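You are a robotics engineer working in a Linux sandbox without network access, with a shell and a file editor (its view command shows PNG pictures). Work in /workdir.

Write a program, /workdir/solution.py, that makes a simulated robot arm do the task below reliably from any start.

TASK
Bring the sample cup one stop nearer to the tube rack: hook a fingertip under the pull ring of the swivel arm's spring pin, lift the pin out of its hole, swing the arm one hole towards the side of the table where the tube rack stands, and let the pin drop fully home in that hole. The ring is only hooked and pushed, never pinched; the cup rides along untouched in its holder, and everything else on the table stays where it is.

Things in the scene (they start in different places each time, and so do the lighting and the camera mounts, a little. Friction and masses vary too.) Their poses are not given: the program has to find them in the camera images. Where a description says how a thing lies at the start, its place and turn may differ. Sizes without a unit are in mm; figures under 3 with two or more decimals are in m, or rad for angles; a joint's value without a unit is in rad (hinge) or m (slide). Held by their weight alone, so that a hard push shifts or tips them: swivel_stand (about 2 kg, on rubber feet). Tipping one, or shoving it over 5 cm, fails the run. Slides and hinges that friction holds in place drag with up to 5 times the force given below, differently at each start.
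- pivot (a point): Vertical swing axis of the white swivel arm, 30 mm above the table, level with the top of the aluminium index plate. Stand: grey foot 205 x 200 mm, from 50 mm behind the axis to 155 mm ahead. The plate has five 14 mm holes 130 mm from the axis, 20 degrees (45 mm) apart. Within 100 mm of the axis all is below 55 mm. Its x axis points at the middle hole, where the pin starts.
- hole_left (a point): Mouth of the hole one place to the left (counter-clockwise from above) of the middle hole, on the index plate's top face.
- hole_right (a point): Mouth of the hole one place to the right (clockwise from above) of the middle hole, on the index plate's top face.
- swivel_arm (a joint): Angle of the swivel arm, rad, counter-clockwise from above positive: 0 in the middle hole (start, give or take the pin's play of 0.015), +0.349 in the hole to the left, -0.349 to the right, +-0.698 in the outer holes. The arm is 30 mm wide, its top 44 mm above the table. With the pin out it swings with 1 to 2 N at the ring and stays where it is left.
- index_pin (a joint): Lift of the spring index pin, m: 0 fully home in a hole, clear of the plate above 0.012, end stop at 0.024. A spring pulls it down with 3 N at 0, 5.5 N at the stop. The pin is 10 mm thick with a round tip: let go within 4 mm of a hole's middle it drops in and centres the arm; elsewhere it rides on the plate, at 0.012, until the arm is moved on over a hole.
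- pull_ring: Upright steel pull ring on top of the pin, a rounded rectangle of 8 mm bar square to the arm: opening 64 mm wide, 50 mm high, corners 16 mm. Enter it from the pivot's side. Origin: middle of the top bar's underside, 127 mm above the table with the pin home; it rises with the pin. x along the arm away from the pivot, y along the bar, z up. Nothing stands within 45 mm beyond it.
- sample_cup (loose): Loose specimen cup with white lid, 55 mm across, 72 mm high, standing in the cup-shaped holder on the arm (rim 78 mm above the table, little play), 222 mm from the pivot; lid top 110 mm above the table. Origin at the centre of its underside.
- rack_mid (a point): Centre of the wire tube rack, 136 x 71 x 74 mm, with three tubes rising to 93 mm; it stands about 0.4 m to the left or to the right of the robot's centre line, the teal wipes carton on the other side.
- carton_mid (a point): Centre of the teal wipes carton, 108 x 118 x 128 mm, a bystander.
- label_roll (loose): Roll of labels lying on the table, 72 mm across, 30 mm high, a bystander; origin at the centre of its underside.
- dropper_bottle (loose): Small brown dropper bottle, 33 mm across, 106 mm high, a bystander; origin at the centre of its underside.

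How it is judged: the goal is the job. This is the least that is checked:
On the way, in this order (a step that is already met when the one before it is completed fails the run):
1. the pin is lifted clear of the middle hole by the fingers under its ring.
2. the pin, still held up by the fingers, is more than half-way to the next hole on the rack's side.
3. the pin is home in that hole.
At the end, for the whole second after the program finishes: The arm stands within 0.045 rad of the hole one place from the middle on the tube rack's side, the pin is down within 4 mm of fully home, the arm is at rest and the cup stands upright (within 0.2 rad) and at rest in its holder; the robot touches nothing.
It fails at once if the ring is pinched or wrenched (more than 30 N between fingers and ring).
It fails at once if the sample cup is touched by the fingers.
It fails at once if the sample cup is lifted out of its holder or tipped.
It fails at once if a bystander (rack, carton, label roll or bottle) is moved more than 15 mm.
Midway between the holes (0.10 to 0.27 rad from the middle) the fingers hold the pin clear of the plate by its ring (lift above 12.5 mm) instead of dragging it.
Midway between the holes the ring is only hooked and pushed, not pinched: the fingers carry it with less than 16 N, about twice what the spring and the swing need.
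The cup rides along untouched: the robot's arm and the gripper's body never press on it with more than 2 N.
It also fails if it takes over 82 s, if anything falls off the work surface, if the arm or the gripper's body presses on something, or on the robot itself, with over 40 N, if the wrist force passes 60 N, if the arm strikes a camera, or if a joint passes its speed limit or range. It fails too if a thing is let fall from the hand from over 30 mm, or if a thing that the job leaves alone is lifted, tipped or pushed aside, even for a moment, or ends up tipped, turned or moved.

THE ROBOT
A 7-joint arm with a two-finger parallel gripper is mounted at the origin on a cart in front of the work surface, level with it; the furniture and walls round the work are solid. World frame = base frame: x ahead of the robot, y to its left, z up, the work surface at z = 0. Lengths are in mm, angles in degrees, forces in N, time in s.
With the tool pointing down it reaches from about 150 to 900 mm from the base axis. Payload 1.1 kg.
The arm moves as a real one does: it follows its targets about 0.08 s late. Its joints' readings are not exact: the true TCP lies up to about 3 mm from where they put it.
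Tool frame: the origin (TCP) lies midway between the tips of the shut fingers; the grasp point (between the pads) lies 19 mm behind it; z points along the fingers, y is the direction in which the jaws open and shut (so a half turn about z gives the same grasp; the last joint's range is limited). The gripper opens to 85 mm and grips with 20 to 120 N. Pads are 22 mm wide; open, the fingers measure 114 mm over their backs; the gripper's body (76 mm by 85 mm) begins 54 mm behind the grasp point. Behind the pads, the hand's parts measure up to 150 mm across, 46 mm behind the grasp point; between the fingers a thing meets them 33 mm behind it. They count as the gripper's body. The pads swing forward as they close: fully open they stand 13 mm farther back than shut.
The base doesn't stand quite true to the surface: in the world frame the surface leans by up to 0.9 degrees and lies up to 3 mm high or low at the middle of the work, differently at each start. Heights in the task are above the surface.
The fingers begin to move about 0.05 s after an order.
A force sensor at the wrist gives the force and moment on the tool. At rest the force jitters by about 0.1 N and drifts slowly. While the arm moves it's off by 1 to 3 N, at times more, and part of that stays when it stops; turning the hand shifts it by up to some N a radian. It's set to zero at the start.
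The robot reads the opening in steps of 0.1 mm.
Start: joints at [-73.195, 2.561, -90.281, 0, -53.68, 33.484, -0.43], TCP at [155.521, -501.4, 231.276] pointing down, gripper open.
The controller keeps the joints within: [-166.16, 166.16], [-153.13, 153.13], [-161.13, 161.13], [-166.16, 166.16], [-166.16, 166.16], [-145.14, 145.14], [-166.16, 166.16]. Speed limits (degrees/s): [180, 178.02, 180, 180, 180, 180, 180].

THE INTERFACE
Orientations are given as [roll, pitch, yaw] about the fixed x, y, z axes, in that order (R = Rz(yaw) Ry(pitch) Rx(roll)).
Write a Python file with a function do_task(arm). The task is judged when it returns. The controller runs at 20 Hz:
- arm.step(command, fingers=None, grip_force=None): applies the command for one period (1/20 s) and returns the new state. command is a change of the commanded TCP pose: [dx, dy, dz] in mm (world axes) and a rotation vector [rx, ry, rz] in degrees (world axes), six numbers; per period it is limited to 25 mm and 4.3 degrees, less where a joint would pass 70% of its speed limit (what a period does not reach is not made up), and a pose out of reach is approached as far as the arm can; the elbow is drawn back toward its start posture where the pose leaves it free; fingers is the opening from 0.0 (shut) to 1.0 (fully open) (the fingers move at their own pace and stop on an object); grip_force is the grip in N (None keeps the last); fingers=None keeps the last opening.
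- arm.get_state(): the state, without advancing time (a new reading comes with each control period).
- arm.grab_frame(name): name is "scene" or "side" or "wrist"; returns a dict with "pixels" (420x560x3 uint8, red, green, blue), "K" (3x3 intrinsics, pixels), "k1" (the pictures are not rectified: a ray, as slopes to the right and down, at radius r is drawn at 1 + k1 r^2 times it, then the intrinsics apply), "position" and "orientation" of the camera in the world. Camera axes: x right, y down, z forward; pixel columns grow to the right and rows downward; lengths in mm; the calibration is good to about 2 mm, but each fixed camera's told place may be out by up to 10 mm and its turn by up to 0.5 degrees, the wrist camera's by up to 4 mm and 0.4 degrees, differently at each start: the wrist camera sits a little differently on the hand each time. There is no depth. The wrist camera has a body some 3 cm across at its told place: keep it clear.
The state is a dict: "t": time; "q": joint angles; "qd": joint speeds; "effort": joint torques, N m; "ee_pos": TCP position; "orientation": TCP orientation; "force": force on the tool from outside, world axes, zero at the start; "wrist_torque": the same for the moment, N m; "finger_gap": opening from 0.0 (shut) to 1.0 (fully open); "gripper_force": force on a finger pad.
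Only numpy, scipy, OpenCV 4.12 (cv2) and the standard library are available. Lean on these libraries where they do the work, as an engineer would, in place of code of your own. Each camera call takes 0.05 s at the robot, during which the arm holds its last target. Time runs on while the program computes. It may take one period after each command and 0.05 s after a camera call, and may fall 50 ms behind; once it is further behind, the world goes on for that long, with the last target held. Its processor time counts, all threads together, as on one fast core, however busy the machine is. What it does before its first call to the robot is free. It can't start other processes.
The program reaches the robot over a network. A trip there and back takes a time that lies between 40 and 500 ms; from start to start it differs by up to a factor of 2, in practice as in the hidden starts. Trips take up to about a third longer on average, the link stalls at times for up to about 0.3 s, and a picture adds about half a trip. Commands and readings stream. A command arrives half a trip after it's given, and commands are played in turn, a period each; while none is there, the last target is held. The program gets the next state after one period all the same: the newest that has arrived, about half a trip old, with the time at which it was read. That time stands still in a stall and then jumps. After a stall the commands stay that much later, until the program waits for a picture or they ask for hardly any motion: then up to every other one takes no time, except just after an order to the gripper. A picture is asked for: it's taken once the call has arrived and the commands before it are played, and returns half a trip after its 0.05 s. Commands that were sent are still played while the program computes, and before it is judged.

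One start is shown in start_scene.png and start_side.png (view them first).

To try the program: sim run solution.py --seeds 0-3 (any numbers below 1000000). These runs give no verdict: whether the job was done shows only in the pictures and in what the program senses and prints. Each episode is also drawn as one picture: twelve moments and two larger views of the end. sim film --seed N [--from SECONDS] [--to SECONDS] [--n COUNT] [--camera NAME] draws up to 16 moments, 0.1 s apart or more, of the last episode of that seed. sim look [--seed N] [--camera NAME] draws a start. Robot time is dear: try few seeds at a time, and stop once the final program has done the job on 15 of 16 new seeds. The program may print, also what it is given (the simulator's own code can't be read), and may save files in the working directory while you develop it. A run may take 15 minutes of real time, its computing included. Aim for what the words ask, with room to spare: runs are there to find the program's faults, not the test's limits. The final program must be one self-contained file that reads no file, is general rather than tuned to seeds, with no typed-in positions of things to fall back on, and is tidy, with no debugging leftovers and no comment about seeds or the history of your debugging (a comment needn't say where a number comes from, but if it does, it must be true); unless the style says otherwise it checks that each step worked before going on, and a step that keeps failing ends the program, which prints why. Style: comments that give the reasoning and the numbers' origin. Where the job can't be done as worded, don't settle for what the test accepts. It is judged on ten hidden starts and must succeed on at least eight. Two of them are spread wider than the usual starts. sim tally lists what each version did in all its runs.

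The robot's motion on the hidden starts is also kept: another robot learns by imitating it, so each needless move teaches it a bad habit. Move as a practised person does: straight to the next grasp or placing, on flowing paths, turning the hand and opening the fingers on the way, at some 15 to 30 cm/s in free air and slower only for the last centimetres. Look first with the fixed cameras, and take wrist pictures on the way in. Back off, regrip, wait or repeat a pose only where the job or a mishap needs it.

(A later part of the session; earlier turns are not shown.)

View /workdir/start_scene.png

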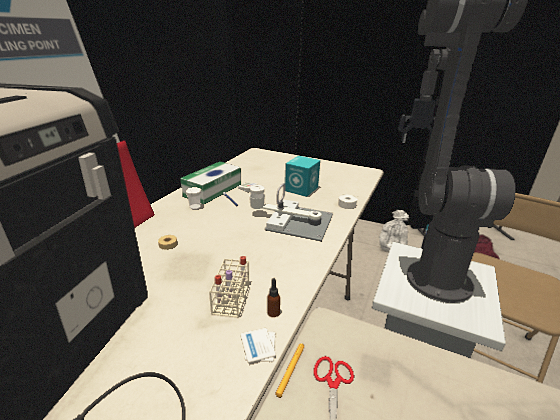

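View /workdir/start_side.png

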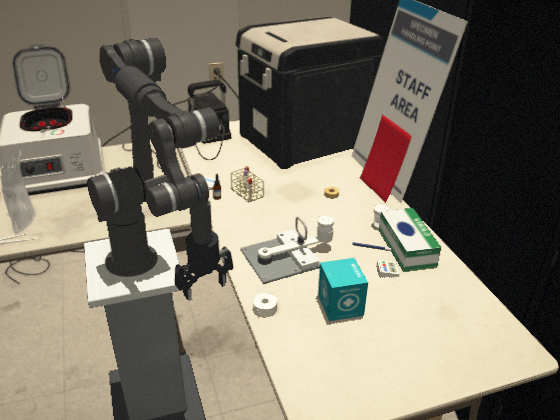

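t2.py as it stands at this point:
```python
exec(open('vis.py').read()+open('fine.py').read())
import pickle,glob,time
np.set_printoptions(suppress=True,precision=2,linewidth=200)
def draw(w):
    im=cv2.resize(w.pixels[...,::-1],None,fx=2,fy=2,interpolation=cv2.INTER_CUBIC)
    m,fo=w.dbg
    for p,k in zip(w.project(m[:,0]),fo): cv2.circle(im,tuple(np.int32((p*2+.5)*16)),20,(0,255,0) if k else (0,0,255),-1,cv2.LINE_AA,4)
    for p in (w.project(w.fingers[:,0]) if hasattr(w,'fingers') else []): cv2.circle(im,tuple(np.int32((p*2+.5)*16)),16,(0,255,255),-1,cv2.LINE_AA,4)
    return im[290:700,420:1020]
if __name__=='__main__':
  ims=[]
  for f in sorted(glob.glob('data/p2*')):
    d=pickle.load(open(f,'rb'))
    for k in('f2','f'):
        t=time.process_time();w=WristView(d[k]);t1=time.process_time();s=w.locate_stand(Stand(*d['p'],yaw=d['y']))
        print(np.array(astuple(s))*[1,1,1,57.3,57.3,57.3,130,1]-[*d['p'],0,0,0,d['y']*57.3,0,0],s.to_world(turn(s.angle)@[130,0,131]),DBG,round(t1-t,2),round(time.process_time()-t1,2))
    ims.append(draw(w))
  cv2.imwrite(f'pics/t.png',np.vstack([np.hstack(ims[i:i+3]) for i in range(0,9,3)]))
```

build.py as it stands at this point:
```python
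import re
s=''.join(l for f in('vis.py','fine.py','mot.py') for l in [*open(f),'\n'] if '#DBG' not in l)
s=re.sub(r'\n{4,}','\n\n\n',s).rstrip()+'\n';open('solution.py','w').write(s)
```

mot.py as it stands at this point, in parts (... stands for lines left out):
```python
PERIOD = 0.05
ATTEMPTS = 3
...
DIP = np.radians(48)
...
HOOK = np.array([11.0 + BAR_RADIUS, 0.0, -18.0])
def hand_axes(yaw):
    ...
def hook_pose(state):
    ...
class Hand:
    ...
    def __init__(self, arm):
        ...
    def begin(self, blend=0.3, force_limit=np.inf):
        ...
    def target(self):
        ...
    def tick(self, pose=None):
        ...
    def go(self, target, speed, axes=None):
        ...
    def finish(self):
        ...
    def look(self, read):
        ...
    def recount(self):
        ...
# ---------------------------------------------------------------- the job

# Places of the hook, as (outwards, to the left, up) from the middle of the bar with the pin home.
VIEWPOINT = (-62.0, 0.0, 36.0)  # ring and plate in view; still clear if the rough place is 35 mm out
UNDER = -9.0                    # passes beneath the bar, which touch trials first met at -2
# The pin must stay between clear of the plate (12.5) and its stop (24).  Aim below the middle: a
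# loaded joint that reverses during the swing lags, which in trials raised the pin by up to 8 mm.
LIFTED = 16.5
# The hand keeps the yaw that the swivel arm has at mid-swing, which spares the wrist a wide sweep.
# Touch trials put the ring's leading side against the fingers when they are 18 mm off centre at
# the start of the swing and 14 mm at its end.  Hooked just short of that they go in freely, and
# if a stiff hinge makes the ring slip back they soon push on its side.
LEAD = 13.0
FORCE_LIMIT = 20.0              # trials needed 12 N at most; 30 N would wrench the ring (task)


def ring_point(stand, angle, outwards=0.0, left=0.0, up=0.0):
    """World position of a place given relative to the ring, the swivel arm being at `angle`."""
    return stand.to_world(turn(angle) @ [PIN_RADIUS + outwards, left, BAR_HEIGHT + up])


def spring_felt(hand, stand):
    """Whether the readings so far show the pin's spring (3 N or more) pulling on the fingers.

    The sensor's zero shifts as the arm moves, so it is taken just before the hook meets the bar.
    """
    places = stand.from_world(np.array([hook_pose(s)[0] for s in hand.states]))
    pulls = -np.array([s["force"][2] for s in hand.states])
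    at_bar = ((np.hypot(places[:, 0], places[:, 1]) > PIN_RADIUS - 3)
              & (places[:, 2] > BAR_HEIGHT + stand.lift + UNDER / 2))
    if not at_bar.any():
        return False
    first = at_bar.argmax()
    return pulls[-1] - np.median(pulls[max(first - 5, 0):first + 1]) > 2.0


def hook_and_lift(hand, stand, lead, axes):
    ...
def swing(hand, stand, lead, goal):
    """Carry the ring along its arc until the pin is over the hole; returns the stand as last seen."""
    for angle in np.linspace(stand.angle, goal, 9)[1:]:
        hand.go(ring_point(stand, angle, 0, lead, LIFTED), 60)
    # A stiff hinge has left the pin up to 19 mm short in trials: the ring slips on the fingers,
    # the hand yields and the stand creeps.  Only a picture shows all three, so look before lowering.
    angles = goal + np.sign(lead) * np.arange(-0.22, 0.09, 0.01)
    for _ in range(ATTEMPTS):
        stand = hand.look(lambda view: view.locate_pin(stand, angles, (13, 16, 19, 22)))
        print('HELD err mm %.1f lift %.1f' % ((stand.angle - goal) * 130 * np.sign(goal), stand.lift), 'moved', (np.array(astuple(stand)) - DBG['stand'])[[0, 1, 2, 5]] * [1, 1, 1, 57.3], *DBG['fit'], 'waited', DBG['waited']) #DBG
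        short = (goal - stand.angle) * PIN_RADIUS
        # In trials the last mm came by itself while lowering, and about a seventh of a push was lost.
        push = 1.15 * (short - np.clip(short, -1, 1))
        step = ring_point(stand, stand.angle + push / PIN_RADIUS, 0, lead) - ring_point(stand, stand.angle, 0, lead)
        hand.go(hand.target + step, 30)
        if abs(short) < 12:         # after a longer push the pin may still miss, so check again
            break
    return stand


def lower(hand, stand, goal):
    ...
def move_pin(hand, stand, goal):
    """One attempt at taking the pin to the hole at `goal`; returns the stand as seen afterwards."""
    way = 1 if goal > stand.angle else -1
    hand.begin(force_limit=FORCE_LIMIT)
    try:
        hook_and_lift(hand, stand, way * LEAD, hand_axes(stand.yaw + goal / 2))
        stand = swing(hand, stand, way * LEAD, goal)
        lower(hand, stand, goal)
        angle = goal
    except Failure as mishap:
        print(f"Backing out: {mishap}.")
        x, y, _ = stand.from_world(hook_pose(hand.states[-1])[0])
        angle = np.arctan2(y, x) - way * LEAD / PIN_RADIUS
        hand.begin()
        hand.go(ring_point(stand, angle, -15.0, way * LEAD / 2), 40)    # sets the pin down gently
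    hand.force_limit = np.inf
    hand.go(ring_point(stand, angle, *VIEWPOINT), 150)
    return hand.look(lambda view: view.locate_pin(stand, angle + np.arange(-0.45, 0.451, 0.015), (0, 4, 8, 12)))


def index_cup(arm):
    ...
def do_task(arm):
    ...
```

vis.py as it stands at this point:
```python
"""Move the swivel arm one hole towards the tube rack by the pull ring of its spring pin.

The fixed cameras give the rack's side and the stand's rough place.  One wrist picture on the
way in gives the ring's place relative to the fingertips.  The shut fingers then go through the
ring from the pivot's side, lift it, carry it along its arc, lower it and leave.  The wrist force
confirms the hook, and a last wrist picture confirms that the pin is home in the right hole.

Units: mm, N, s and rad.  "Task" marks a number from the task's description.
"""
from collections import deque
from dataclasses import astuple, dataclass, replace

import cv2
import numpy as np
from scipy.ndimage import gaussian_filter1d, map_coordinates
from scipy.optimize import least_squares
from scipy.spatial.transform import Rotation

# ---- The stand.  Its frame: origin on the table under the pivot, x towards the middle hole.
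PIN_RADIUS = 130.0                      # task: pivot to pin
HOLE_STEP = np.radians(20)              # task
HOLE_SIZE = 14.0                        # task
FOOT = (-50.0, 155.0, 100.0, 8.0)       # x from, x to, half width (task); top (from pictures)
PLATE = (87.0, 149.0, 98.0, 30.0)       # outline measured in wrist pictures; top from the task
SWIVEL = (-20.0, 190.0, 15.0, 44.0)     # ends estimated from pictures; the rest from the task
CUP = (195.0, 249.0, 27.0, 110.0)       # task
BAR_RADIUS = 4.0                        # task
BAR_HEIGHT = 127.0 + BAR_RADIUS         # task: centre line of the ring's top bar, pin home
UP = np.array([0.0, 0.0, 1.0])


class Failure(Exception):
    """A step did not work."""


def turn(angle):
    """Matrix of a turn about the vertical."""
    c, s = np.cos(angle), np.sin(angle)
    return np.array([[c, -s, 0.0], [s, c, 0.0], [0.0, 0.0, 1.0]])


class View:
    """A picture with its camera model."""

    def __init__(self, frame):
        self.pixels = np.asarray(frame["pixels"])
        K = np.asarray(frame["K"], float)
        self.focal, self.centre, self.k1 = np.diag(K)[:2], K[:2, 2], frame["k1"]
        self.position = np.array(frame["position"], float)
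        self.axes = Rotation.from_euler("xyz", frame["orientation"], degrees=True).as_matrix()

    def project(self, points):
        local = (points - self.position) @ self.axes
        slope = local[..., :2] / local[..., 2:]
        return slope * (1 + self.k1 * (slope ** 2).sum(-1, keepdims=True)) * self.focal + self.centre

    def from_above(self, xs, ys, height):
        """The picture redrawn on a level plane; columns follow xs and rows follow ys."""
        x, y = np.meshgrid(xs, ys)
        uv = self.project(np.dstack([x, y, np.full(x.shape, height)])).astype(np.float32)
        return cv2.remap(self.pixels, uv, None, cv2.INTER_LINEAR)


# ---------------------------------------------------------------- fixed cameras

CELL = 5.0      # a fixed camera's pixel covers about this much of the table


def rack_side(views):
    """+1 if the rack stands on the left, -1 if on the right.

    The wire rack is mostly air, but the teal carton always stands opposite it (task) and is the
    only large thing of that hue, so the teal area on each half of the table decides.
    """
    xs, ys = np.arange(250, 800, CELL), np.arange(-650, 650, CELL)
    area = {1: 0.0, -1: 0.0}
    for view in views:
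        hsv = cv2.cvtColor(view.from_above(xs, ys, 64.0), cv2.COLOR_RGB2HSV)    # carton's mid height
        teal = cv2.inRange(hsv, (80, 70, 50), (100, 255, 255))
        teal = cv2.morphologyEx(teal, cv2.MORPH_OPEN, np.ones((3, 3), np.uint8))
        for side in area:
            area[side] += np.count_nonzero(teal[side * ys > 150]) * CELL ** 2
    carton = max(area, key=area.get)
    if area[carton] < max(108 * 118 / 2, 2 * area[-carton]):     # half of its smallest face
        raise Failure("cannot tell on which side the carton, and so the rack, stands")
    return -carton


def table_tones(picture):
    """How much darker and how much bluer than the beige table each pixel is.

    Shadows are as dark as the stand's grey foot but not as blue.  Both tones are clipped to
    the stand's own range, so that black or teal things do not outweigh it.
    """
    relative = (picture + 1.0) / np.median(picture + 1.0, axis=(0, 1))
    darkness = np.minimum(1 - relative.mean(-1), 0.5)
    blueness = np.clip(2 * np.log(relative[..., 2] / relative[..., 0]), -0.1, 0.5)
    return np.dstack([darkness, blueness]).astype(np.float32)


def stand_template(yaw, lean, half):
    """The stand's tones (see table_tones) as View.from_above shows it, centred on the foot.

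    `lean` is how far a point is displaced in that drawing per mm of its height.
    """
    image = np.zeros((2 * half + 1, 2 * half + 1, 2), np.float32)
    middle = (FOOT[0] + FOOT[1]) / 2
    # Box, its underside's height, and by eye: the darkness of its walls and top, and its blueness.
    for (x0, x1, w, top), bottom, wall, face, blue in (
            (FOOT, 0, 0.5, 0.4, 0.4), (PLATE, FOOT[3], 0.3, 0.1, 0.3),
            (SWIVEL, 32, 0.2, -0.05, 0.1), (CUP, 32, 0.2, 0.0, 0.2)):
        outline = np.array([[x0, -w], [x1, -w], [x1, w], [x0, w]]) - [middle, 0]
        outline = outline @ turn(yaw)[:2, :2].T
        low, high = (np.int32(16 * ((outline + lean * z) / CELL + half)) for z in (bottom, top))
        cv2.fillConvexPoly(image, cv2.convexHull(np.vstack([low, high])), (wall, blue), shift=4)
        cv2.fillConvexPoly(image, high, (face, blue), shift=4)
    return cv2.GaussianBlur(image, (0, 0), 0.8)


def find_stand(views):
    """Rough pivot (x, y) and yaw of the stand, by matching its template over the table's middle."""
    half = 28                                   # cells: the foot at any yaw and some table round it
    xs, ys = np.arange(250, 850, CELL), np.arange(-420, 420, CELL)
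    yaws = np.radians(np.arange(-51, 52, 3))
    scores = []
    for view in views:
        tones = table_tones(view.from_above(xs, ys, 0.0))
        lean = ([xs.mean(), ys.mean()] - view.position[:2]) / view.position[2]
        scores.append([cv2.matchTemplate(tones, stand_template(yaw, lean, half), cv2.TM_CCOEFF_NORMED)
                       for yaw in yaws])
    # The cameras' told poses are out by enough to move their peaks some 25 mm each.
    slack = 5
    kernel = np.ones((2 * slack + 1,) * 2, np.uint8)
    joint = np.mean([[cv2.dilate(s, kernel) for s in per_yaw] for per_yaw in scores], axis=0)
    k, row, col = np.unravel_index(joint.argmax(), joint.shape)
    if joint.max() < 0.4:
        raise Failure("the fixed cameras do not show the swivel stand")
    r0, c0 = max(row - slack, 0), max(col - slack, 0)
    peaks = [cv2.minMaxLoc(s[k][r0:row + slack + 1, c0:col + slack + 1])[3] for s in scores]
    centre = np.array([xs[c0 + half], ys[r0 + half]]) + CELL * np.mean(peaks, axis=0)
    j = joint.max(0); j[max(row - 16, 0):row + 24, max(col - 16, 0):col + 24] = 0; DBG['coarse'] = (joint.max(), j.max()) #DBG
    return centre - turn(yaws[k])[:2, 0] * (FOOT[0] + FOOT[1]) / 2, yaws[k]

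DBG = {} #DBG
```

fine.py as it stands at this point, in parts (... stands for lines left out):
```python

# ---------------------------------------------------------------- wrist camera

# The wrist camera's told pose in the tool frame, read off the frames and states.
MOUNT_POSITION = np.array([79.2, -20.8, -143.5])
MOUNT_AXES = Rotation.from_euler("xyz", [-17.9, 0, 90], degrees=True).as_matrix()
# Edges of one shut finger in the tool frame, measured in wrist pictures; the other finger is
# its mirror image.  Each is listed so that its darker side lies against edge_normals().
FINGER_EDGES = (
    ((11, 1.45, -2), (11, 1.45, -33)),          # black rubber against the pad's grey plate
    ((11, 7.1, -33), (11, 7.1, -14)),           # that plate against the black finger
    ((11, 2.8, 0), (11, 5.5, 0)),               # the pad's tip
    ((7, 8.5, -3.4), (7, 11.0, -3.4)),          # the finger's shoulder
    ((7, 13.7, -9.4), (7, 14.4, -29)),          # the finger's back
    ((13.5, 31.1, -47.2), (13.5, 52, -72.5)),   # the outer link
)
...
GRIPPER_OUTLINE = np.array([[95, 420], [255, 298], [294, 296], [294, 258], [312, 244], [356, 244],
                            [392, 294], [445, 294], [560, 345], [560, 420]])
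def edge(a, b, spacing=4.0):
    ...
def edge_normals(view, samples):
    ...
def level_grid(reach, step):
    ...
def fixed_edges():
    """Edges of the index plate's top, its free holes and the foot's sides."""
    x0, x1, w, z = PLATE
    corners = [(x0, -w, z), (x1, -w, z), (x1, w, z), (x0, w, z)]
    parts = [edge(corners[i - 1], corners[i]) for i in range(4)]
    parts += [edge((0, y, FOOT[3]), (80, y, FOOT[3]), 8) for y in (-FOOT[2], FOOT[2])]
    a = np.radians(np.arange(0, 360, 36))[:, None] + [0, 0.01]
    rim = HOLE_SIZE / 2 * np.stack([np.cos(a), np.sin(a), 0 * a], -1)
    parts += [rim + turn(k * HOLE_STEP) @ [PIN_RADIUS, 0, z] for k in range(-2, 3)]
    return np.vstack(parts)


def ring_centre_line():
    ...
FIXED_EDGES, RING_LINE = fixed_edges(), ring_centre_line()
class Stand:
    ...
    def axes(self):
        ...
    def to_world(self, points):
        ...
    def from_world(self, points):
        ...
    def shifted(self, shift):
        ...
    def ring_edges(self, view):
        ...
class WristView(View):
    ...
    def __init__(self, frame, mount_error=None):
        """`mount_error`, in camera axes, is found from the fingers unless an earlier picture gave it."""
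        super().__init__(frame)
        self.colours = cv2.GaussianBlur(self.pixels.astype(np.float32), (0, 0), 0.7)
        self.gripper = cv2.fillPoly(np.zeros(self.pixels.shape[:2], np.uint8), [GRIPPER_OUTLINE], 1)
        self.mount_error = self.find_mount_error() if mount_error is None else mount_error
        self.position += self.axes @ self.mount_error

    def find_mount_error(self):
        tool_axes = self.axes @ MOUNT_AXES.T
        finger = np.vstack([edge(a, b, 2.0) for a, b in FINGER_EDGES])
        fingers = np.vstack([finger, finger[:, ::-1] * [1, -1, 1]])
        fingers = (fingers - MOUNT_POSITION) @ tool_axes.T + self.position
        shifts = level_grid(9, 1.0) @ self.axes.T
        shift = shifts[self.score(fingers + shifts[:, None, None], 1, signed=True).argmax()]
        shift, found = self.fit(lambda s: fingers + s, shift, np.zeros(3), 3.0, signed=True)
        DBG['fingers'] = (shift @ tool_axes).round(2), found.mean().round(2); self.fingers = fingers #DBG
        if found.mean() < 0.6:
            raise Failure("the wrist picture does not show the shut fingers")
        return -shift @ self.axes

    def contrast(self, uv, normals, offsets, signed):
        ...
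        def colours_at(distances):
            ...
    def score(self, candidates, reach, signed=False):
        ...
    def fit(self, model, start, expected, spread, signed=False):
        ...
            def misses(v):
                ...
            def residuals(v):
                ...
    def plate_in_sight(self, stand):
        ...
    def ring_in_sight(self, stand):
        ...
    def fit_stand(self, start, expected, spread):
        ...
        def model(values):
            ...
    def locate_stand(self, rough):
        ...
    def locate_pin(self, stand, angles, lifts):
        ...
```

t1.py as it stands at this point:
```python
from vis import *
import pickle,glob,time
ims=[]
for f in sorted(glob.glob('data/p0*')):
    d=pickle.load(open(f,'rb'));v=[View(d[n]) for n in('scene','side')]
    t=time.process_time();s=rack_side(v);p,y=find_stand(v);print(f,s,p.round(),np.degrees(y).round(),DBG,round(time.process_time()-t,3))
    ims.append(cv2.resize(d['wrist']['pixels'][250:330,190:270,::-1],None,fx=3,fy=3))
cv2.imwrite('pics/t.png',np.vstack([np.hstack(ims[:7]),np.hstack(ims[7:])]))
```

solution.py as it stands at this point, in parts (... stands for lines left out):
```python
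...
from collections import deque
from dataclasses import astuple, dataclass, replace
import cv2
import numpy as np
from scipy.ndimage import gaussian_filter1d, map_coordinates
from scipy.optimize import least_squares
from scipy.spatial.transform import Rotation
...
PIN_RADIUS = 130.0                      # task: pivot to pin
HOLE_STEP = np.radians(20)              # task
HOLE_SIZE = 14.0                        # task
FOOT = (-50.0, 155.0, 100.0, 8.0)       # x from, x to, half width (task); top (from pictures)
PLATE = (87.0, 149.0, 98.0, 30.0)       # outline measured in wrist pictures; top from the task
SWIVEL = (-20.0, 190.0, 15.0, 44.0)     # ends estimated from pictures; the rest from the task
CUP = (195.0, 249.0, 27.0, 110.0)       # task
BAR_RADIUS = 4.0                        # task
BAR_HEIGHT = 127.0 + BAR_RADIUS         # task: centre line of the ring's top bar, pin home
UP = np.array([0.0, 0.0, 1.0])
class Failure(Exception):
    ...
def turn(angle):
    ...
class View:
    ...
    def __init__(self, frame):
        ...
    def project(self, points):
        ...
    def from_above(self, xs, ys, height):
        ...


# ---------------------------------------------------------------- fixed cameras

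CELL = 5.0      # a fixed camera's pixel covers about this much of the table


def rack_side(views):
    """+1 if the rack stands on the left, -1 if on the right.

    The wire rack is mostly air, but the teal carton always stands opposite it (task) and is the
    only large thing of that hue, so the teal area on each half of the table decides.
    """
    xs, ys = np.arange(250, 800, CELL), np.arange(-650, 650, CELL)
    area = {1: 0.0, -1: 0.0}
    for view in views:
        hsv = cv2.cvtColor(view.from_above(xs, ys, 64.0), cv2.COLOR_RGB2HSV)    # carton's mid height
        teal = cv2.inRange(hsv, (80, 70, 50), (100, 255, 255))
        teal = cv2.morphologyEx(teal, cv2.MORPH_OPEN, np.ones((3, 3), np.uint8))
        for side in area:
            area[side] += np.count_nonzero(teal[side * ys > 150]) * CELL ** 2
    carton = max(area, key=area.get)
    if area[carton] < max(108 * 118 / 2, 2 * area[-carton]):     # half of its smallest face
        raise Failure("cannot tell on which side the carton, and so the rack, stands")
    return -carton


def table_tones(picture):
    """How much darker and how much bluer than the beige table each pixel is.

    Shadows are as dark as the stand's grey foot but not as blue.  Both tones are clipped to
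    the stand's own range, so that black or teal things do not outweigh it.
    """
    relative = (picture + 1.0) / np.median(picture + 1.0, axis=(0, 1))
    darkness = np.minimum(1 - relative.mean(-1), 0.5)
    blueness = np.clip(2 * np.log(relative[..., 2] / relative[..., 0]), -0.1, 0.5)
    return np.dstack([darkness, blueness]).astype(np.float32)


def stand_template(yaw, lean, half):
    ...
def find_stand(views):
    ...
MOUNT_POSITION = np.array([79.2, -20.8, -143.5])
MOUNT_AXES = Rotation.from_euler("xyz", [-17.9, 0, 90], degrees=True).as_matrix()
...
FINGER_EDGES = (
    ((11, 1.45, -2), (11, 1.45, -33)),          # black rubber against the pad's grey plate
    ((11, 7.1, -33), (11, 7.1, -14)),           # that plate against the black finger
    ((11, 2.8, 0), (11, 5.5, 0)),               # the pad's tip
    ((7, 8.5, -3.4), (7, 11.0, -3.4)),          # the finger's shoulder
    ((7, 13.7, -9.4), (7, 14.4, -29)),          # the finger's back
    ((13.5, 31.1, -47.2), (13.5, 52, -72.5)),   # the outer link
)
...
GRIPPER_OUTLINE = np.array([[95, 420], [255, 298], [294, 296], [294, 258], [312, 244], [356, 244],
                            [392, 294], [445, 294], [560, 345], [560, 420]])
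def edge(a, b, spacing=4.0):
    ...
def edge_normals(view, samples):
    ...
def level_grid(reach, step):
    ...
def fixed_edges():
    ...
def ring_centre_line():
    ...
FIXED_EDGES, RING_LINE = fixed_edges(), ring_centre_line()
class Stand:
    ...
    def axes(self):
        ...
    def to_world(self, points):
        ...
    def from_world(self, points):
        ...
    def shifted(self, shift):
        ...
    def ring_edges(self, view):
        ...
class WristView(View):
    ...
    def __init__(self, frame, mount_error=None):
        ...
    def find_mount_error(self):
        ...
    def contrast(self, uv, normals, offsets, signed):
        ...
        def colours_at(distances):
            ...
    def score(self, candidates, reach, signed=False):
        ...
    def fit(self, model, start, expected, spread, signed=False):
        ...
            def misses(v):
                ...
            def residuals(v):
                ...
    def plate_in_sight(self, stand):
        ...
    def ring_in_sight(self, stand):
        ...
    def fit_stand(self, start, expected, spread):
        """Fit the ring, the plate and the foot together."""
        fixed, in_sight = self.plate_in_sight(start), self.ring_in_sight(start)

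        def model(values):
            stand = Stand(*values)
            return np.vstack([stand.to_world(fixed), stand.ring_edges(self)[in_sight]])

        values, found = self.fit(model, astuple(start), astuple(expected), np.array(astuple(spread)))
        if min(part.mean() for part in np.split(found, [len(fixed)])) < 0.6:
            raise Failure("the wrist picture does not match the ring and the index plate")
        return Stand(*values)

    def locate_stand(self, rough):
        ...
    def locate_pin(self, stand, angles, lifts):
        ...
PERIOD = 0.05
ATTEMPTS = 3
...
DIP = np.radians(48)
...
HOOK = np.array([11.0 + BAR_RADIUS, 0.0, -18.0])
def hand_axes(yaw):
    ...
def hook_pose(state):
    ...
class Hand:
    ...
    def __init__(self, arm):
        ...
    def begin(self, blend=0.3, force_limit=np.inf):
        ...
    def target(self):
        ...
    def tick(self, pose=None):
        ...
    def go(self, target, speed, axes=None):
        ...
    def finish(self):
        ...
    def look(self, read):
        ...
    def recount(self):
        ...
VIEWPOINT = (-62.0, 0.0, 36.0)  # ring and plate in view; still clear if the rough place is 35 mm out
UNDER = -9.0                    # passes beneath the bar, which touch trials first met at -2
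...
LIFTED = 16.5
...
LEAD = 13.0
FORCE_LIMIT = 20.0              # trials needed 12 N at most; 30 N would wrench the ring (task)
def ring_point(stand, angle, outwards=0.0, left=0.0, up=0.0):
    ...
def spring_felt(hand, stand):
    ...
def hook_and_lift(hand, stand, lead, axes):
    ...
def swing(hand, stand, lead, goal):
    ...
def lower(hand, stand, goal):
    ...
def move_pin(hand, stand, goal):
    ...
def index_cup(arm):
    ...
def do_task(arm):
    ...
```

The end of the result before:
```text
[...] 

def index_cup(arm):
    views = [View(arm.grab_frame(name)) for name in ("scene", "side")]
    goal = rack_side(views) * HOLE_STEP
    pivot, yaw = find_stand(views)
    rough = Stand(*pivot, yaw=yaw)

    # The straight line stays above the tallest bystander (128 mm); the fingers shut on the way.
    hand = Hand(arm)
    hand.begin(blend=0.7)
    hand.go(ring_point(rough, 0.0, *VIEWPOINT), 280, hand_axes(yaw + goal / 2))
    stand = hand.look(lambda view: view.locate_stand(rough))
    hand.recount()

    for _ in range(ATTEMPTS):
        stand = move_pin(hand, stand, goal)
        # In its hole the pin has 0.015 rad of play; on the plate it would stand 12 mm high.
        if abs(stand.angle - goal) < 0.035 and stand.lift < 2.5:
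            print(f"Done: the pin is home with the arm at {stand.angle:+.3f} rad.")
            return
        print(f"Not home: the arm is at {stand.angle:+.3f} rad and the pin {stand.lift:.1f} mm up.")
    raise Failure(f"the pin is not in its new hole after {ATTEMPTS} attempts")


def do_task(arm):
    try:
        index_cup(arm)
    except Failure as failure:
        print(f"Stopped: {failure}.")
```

```bash
cd /workdir; python3 - <<'E'
s=open('mot.py').read()
s=s.replace("LIFTED = 16.5","LIFTED = 17.0")
s=s.replace("np.median(pulls[max(first - 5, 0):first + 1])","np.percentile(pulls[max(first - 9, 0):first + 1], 25)")
s=s.replace("so it is taken just before the hook meets the bar.\n","so it is taken just before the hook meets the bar:\n    the lower quartile of those readings, in case they touch a little early.\n")
s=s.replace('''        step = ring_point(stand, stand.angle + push / PIN_RADIUS, 0, lead) - ring_point(stand, stand.angle, 0, lead)
        hand.go(hand.target + step, 30)
''','''        rise = np.clip(22 - stand.lift, 0, 0.15 * abs(push))    # the ring tends to sink on a long push
        step = (ring_point(stand, stand.angle + push / PIN_RADIUS, 0, lead, rise)
                - ring_point(stand, stand.angle, 0, lead))
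        hand.go(hand.target + step, 30)
''')
s=s.replace('''    return hand.look(lambda view: view.locate_pin(stand, angle + np.arange(-0.45, 0.451, 0.015), (0, 4, 8, 12)))
''','''    angles = angle + np.arange(-0.45, 0.451, 0.015)     # takes in the holes on either side
    return hand.look(lambda view: view.locate_pin(stand, angles, (0, 4, 8, 12)))
''')
s=s.replace("# trials needed 12 N at most; 30 N would wrench the ring (task)","# trial swings took about 10 N; 30 N would wrench the ring (task)")
open('mot.py','w').write(s)
s=open('vis.py').read()
s=s.replace('''confirms the hook, and a last wrist picture confirms that the pin is home in the right hole.''','''confirms the hook, a second picture lines the pin up with the hole before it is lowered, and a
third confirms that it is home.''')
open('vis.py','w').write(s)
s=open('fine.py').read()
s=s.replace("if found.mean() < 0.6","if found.mean() < 0.5").replace("its free holes","its holes").replace("so that its darker side lies against edge_normals().","so that its normal (see edge_normals) points to its brighter side.")
s=s.replace("    def find_mount_error(self):\n",'    def find_mount_error(self):\n        """The camera is off by the opposite of the shift that puts the fingers on their image."""\n')
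open('fine.py','w').write(s)
E
cat > t7.py <<'E'
from t2 import *
import os
np.set_printoptions(precision=2);rng=np.random.default_rng(0);seen=set();ok=bad=rej=0;W=[];G=[];hs=[]
for f in glob.glob('data/r_*')+glob.glob('old/r_*'):
    if f.split('/')[1] in seen: continue
    seen.add(f.split('/')[1]);d=pickle.load(open(f,'rb'))
    if 'stand' not in d:continue
    for v in d['views']:
        o=View.__new__(View);o.__dict__=v;h=cv2.cvtColor(o.from_above(np.arange(330,700,5),-np.sign(d['goal'])*np.arange(200,600,5),64),cv2.COLOR_RGB2HSV);m=cv2.inRange(h,(65,40,30),(115,255,255))>0;hs.append(np.median(h[m],0))
    st=Stand(*d['stand']);w=WristView(d['frames'][0]);B=lambda s:s.to_world(turn(s.angle)@[130,0,131])
    for k in range(6):
        y=st.yaw+rng.uniform(-.1,.1);p=B(st)[:2]+rng.uniform(-32,32,2)-130*turn(y)[:2,0]
        try:
            e=np.linalg.norm(B(w.locate_stand(Stand(*p,yaw=y)))-B(st));ok+=e<1;bad+=e>=1;G.append(DBG['fit'])
            if e>=1:print('bad',round(st.x),e.round(1),*DBG['fit'])
        except Failure:rej+=1;print('rej',round(st.x),*DBG['fit'])
    for k in range(3):
        a=rng.uniform(0,6.3);s=st.shifted(rng.uniform(5,25)*np.array([np.cos(a),np.sin(a)]))
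        try:r=w.fit_stand(s,s,Stand(30,30,4,.008,.008,.1,.01,.01));e=np.linalg.norm(B(r)-B(st))
        except Failure:e=9
        if e>1.5:W.append(min(DBG['fit']))
print(ok,bad,rej,'good min',np.min(G,0),'wrong',np.percentile(W,[50,90,97,100]),'hsv',np.min(hs,0),np.max(hs,0))
E
python3 t7.py
(cat vis.py fine.py mot.py spy.py; echo PEEK=0) | sed 's/hand.begin(force_limit=FORCE_LIMIT)/hand.begin(force_limit=DBG.get("lim",5.0)); DBG["lim"]=20/' > dev.py; sim run dev.py --seeds 6 | grep -v -e drawn -e printed
```

```text
156 0 0 good min [0.79 0.77] wrong [0.2  0.39 0.42 0.43] hsv [80. 65. 80.] [ 91. 170. 219.]
seed 6: ran (14.76 s, 0.38 s of it while the program computed)
  peaks (forces smoothed over 0.04 s; joint_speed as a share of its limit): {'wrist_N': 10.1, 'joint_speed': 0.21}
    side 1.0 stand [459.8 -85.    7.6  -0.4   0.6  -3.6   1.    0. ] rough err [17.9  3.  -2.4] ncc 0.72 [-2.9  3.5 -1.4] 0.89 0.94 0.94
    Backing out: the fingers met 5 N.
    END err mm -30.8 lift 11.7 moved [-0.2  0.2  0.  -0. ] 0.94 0.98
    Not home: the arm is at +0.112 rad and the pin 11.7 mm up.
    HELD err mm -1.7 lift 20.7 moved [2.8 1.7 1.1 0.1] 0.92 0.97 waited 8
    END err mm 1.1 lift -0.1 moved [2.  1.5 0.4 0.2] 0.9 0.96
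    Done: the pin is home with the arm at +0.358 rad.
    MID r -2.0..1.0 z 8.8..19.3 drag 1.7 fz -5.2..-3.2 |F| 11.4 all 11.4
1 run
```

```bash
cd /workdir; python3 - <<'E'
s=open('vis.py').read()
s=s.replace('''        hsv = cv2.cvtColor(view.from_above(xs, ys, 64.0), cv2.COLOR_RGB2HSV)    # carton's mid height
        teal = cv2.inRange(hsv, (80, 70, 50), (100, 255, 255))
''','''        colours = relative_to_table(view.from_above(xs, ys, 64.0))      # at the carton's mid height
        teal = cv2.inRange(cv2.cvtColor(colours, cv2.COLOR_RGB2HSV), (170, 0.3, 0.15), (215, 1, 10))
''').replace('''def rack_side''','''def relative_to_table(picture):
    """Colours divided by that of the table, which fills most of the picture: takes out the light's tint."""
    return np.float32((picture + 1.0) / np.median(picture + 1.0, axis=(0, 1)))


def rack_side''').replace("relative = (picture + 1.0) / np.median(picture + 1.0, axis=(0, 1))","relative = relative_to_table(picture)")
s=s.replace("    carton = max(","    DBG['area'] = area #DBG\n    carton = max(")
open('vis.py','w').write(s)
s=open('fine.py').read()
s=s.replace("        if min(part.mean() for part in np.split(found, [len(fixed)])) < 0.6:","        # In trials true fits found two thirds or more of each part's edges, false ones under 0.45.\n        if min(part.mean() for part in np.split(found, [len(fixed)])) < 0.55:")
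open('fine.py','w').write(s)
E
cat > t8.py <<'E'
from t2 import *
A=[];hs=[]
for f in glob.glob('data/r_*')+glob.glob('old/r_*'):
    d=pickle.load(open(f,'rb'));V=[]
    for v in d['views']:
        o=View.__new__(View);o.__dict__=v;V.append(o);ys=np.arange(-650,650,5)
        h=cv2.cvtColor(relative_to_table(o.from_above(np.arange(250,800,5),ys,64)),cv2.COLOR_RGB2HSV)[ys*np.sign(d['goal'])<-200];hs.append(np.median(h[cv2.inRange(h,(130,.2,.1),(240,1,10))>0],0))
    s=rack_side(V);assert s==np.sign(d['goal']);find_stand(V);A.append((DBG['area'][-s],DBG['area'][s],*DBG['coarse']))
print(len(A),np.min(A,0),np.max(A,0),np.min(hs,0),np.max(hs,0))
E
python3 t8.py; python3 build.py; grep -n -i -e dbg -e peek -e seed solution.py; awk 'length>110' solution.py; sim run solution.py --seeds 1000-1003
```

```text
31 [53500.       0.       0.52     0.22] [85150.       0.       0.77     0.46] [188.35   0.33   0.39] [195.35   0.72   0.98]
        scores = np.array([self.score(option.to_world(fixed) + shifts[:, None, None], 1) for option in options])
seed 1000: ran (11.36 s, 0.28 s of it while the program computed)
  peaks (forces smoothed over 0.04 s; joint_speed as a share of its limit): {'wrist_N': 8.58, 'joint_speed': 0.32}
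  printed:
    Done: the pin is home with the arm at +0.348 rad.
seed 1001: ran (11.43 s, 0.32 s of it while the program computed)
  peaks (forces smoothed over 0.04 s; joint_speed as a share of its limit): {'wrist_N': 8.15, 'joint_speed': 0.21}
  printed:
    Done: the pin is home with the arm at -0.348 rad.
seed 1002: ran (10.82 s, 0.28 s of it while the program computed)
  peaks (forces smoothed over 0.04 s; joint_speed as a share of its limit): {'wrist_N': 8.5, 'joint_speed': 0.27}
  printed:
    Done: the pin is home with the arm at +0.359 rad.
seed 1003: ran (10.68 s, 0.28 s of it while the program computed)
  peaks (forces smoothed over 0.04 s; joint_speed as a share of its limit): {'wrist_N': 8.37, 'joint_speed': 0.26}
  printed:
    Done: the pin is home with the arm at -0.354 rad.
seed 1000 drawn, picture: /workdir/pics/film_85_1000.png
seed 1001 drawn, picture: /workdir/pics/film_85_1001.png
seed 1002 drawn, picture: /workdir/pics/film_85_1002.png
seed 1003 drawn, picture: /workdir/pics/film_85_1003.png
4 run
```

View /workdir/pics/film_85_1000.png

```bash
cd /workdir; sim run solution.py --seeds 1004-1015 | grep -v -e drawn -e printed; python3 - <<'E'
import cv2,glob,numpy as np
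ims=[]
for s in range(1000,1016):
    im=cv2.imread(glob.glob(f'pics/film_*_{s}.png')[0])[675:]
    im=np.hstack([im[40:350,170:500],cv2.resize(im[140:380,810:1020],(270,310))]);cv2.putText(im,str(s),(5,300),0,.7,(0,0,255),2);ims.append(im)
ims+=[ims[0]*0]*2
cv2.imwrite('pics/t.png',np.vstack([np.hstack(ims[i:i+3]) for i in range(0,18,3)]))
E
sim tally | tail -8
```

View /workdir/pics/t.png

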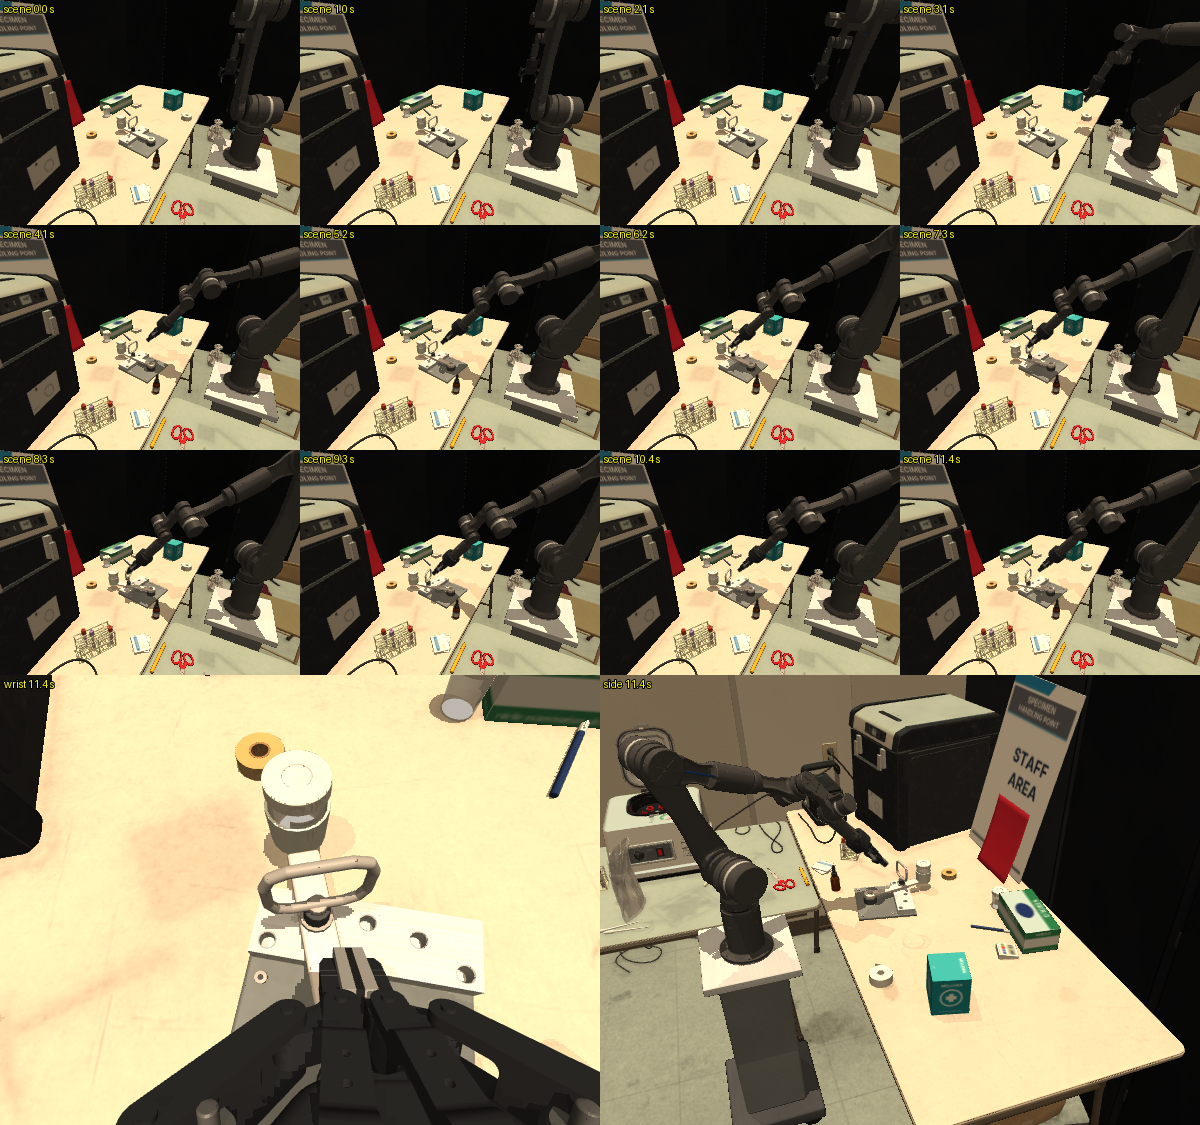

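```text
seed 1004: ran (11.45 s, 0.28 s of it while the program computed)
  peaks (forces smoothed over 0.04 s; joint_speed as a share of its limit): {'wrist_N': 9.05, 'joint_speed': 0.25}
    Done: the pin is home with the arm at +0.348 rad.
seed 1005: ran (10.5 s, 0.27 s of it while the program computed)
  peaks (forces smoothed over 0.04 s; joint_speed as a share of its limit): {'wrist_N': 9.18, 'joint_speed': 0.2}
    Done: the pin is home with the arm at +0.356 rad.
seed 1006: ran (11.16 s, 0.36 s of it while the program computed)
  peaks (forces smoothed over 0.04 s; joint_speed as a share of its limit): {'wrist_N': 9.04, 'joint_speed': 0.33}
    Done: the pin is home with the arm at -0.358 rad.
seed 1007: ran (11.12 s, 0.28 s of it while the program computed)
  peaks (forces smoothed over 0.04 s; joint_speed as a share of its limit): {'wrist_N': 8.37, 'joint_speed': 0.39}
    Done: the pin is home with the arm at +0.342 rad.
seed 1008: ran (10.78 s, 0.28 s of it while the program computed)
  peaks (forces smoothed over 0.04 s; joint_speed as a share of its limit): {'wrist_N': 8.85, 'joint_speed': 0.21}
    Done: the pin is home with the arm at -0.360 rad.
seed 1009: ran (10.36 s, 0.28 s of it while the program computed)
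  peaks (forces smoothed over 0.04 s; joint_speed as a share of its limit): {'wrist_N': 9.38, 'joint_speed': 0.25}
    Done: the pin is home with the arm at -0.354 rad.
seed 1010: ran (10.83 s, 0.28 s of it while the program computed)
  peaks (forces smoothed over 0.04 s; joint_speed as a share of its limit): {'wrist_N': 8.33, 'joint_speed': 0.21}
    Done: the pin is home with the arm at +0.363 rad.
seed 1011: ran (11.42 s, 0.35 s of it while the program computed)
  peaks (forces smoothed over 0.04 s; joint_speed as a share of its limit): {'wrist_N': 7.99, 'joint_speed': 0.4}
    Done: the pin is home with the arm at -0.350 rad.
seed 1012: ran (11.17 s, 0.28 s of it while the program computed)
  peaks (forces smoothed over 0.04 s; joint_speed as a share of its limit): {'wrist_N': 8.69, 'joint_speed': 0.32}
    Done: the pin is home with the arm at +0.343 rad.
seed 1013: ran (10.51 s, 0.27 s of it while the program computed)
  peaks (forces smoothed over 0.04 s; joint_speed as a share of its limit): {'wrist_N': 9.77, 'joint_speed': 0.2}
    Done: the pin is home with the arm at +0.350 rad.
seed 1014: ran (10.26 s, 0.27 s of it while the program computed)
  peaks (forces smoothed over 0.04 s; joint_speed as a share of its limit): {'wrist_N': 7.92, 'joint_speed': 0.27}
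    Done: the pin is home with the arm at +0.362 rad.
seed 1015: ran (11.41 s, 0.35 s of it while the program computed)
  peaks (forces smoothed over 0.04 s; joint_speed as a share of its limit): {'wrist_N': 10.16, 'joint_speed': 0.33}
    Done: the pin is home with the arm at -0.345 rad.
12 run
version 9, dev.py: 5 runs, on seeds 1-2,4,7-8; peak wrist force 10 N, highest fall 0 mm, largest shift of a thing to be left alone 0 mm
version 10, dev.py: 10 runs, on seeds 2,12-20; peak wrist force 11 N, highest fall 0 mm, largest shift of a thing to be left alone 0 mm
version 11, dev.py: 9 runs, on seeds 20,23,25,44,52,56,70,74,76; peak wrist force 10 N, highest fall 0 mm, largest shift of a thing to be left alone 0 mm
version 12, dev.py: 3 runs, on seeds 16,23,25; peak wrist force 10 N, highest fall 0 mm, largest shift of a thing to be left alone 0 mm
version 13, dev.py: 3 runs, on seeds 16,23,25; peak wrist force 10 N, highest fall 0 mm, largest shift of a thing to be left alone 0 mm
version 14, dev.py: 4 runs, on seeds 19,23,25,44; peak wrist force 10 N, highest fall 0 mm, largest shift of a thing to be left alone 0 mm
version 15, dev.py: 1 runs, on seeds 6; peak wrist force 10 N, highest fall 0 mm, largest shift of a thing to be left alone 0 mm
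version 16, solution.py as it stands: 16 runs, on seeds 1000-1015; peak wrist force 10 N, highest fall 0 mm, largest shift of a thing to be left alone 0 mm
```

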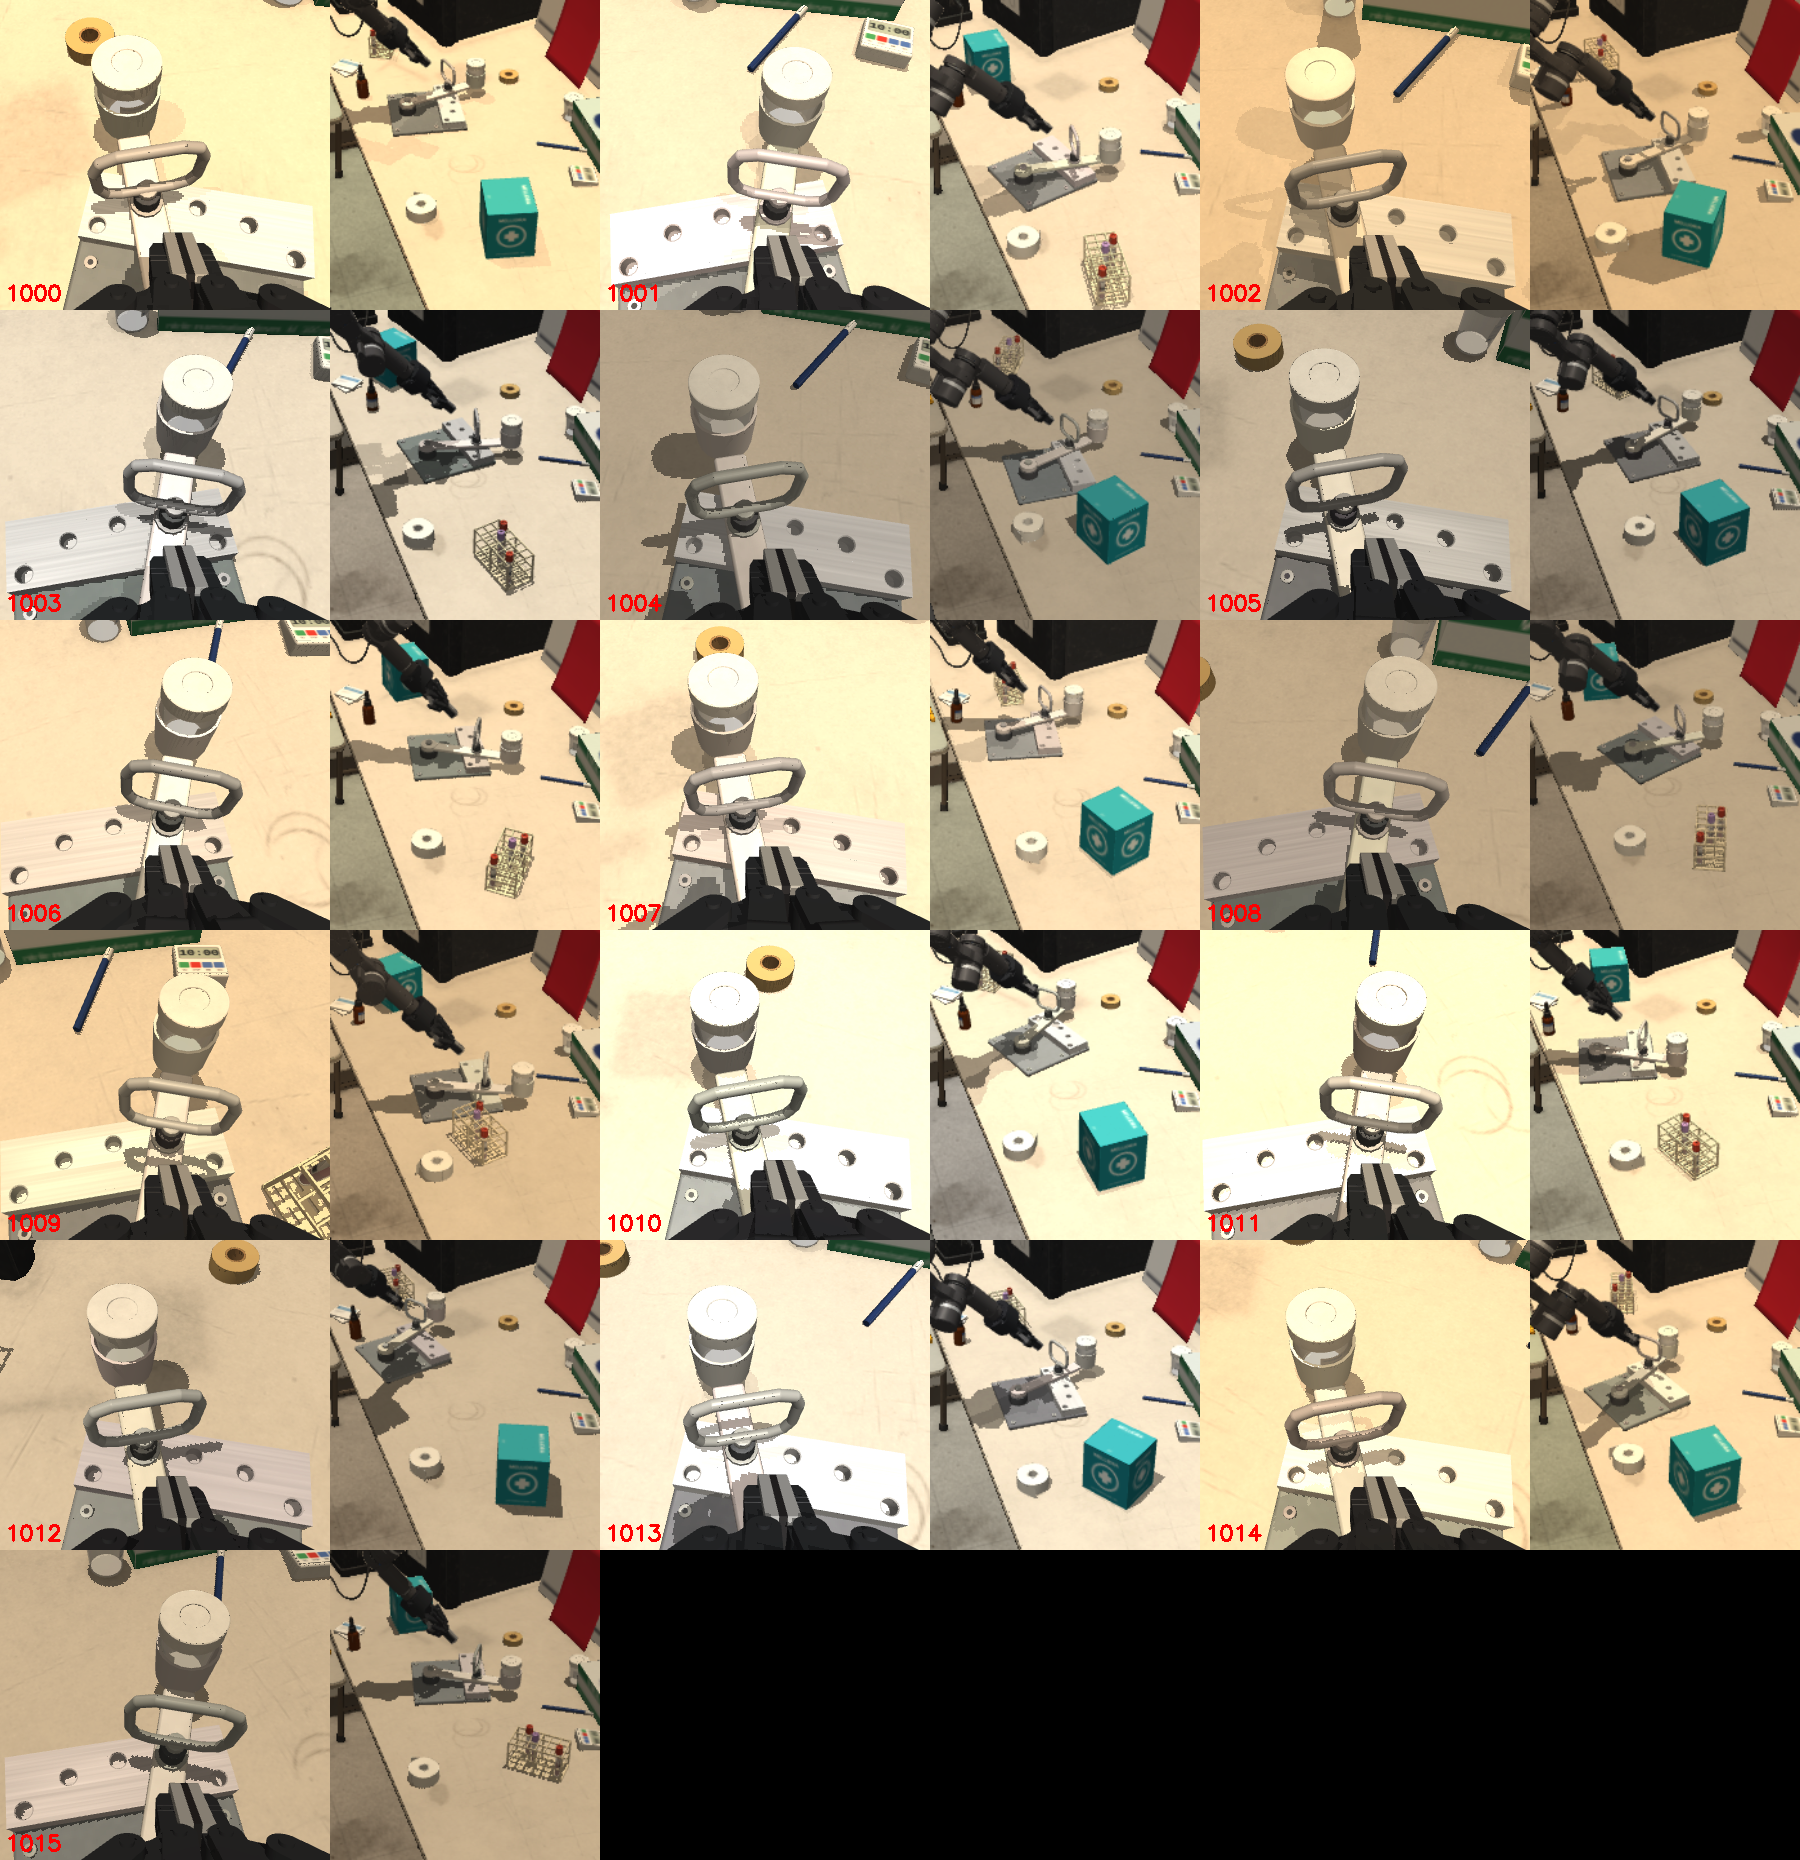

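```bash
cd /workdir; sim tally; grep -n -E "open\(|pickle|DBG|seed" solution.py; wc -l solution.py
```

```text
versions 1-4: 26 runs
version 5, dev.py: 6 runs, on seeds 0-5; peak wrist force 11 N, highest fall 0 mm, largest shift of a thing to be left alone 0 mm
version 6, dev.py: 1 runs, on seeds 2; peak wrist force 10 N, highest fall 0 mm, largest shift of a thing to be left alone 0 mm
version 7, dev.py: 6 runs, on seeds 6-11; peak wrist force 12 N, highest fall 0 mm, largest shift of a thing to be left alone 0 mm
version 8, dev.py: 7 runs, on seeds 1-2,4,7-8,12-13; peak wrist force 10 N, highest fall 0 mm, largest shift of a thing to be left alone 0 mm
version 9, dev.py: 5 runs, on seeds 1-2,4,7-8; peak wrist force 10 N, highest fall 0 mm, largest shift of a thing to be left alone 0 mm
version 10, dev.py: 10 runs, on seeds 2,12-20; peak wrist force 11 N, highest fall 0 mm, largest shift of a thing to be left alone 0 mm
version 11, dev.py: 9 runs, on seeds 20,23,25,44,52,56,70,74,76; peak wrist force 10 N, highest fall 0 mm, largest shift of a thing to be left alone 0 mm
version 12, dev.py: 3 runs, on seeds 16,23,25; peak wrist force 10 N, highest fall 0 mm, largest shift of a thing to be left alone 0 mm
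version 13, dev.py: 3 runs, on seeds 16,23,25; peak wrist force 10 N, highest fall 0 mm, largest shift of a thing to be left alone 0 mm
version 14, dev.py: 4 runs, on seeds 19,23,25,44; peak wrist force 10 N, highest fall 0 mm, largest shift of a thing to be left alone 0 mm
version 15, dev.py: 1 runs, on seeds 6; peak wrist force 10 N, highest fall 0 mm, largest shift of a thing to be left alone 0 mm
version 16, solution.py as it stands: 16 runs, on seeds 1000-1015; peak wrist force 10 N, highest fall 0 mm, largest shift of a thing to be left alone 0 mm
619 solution.py
```

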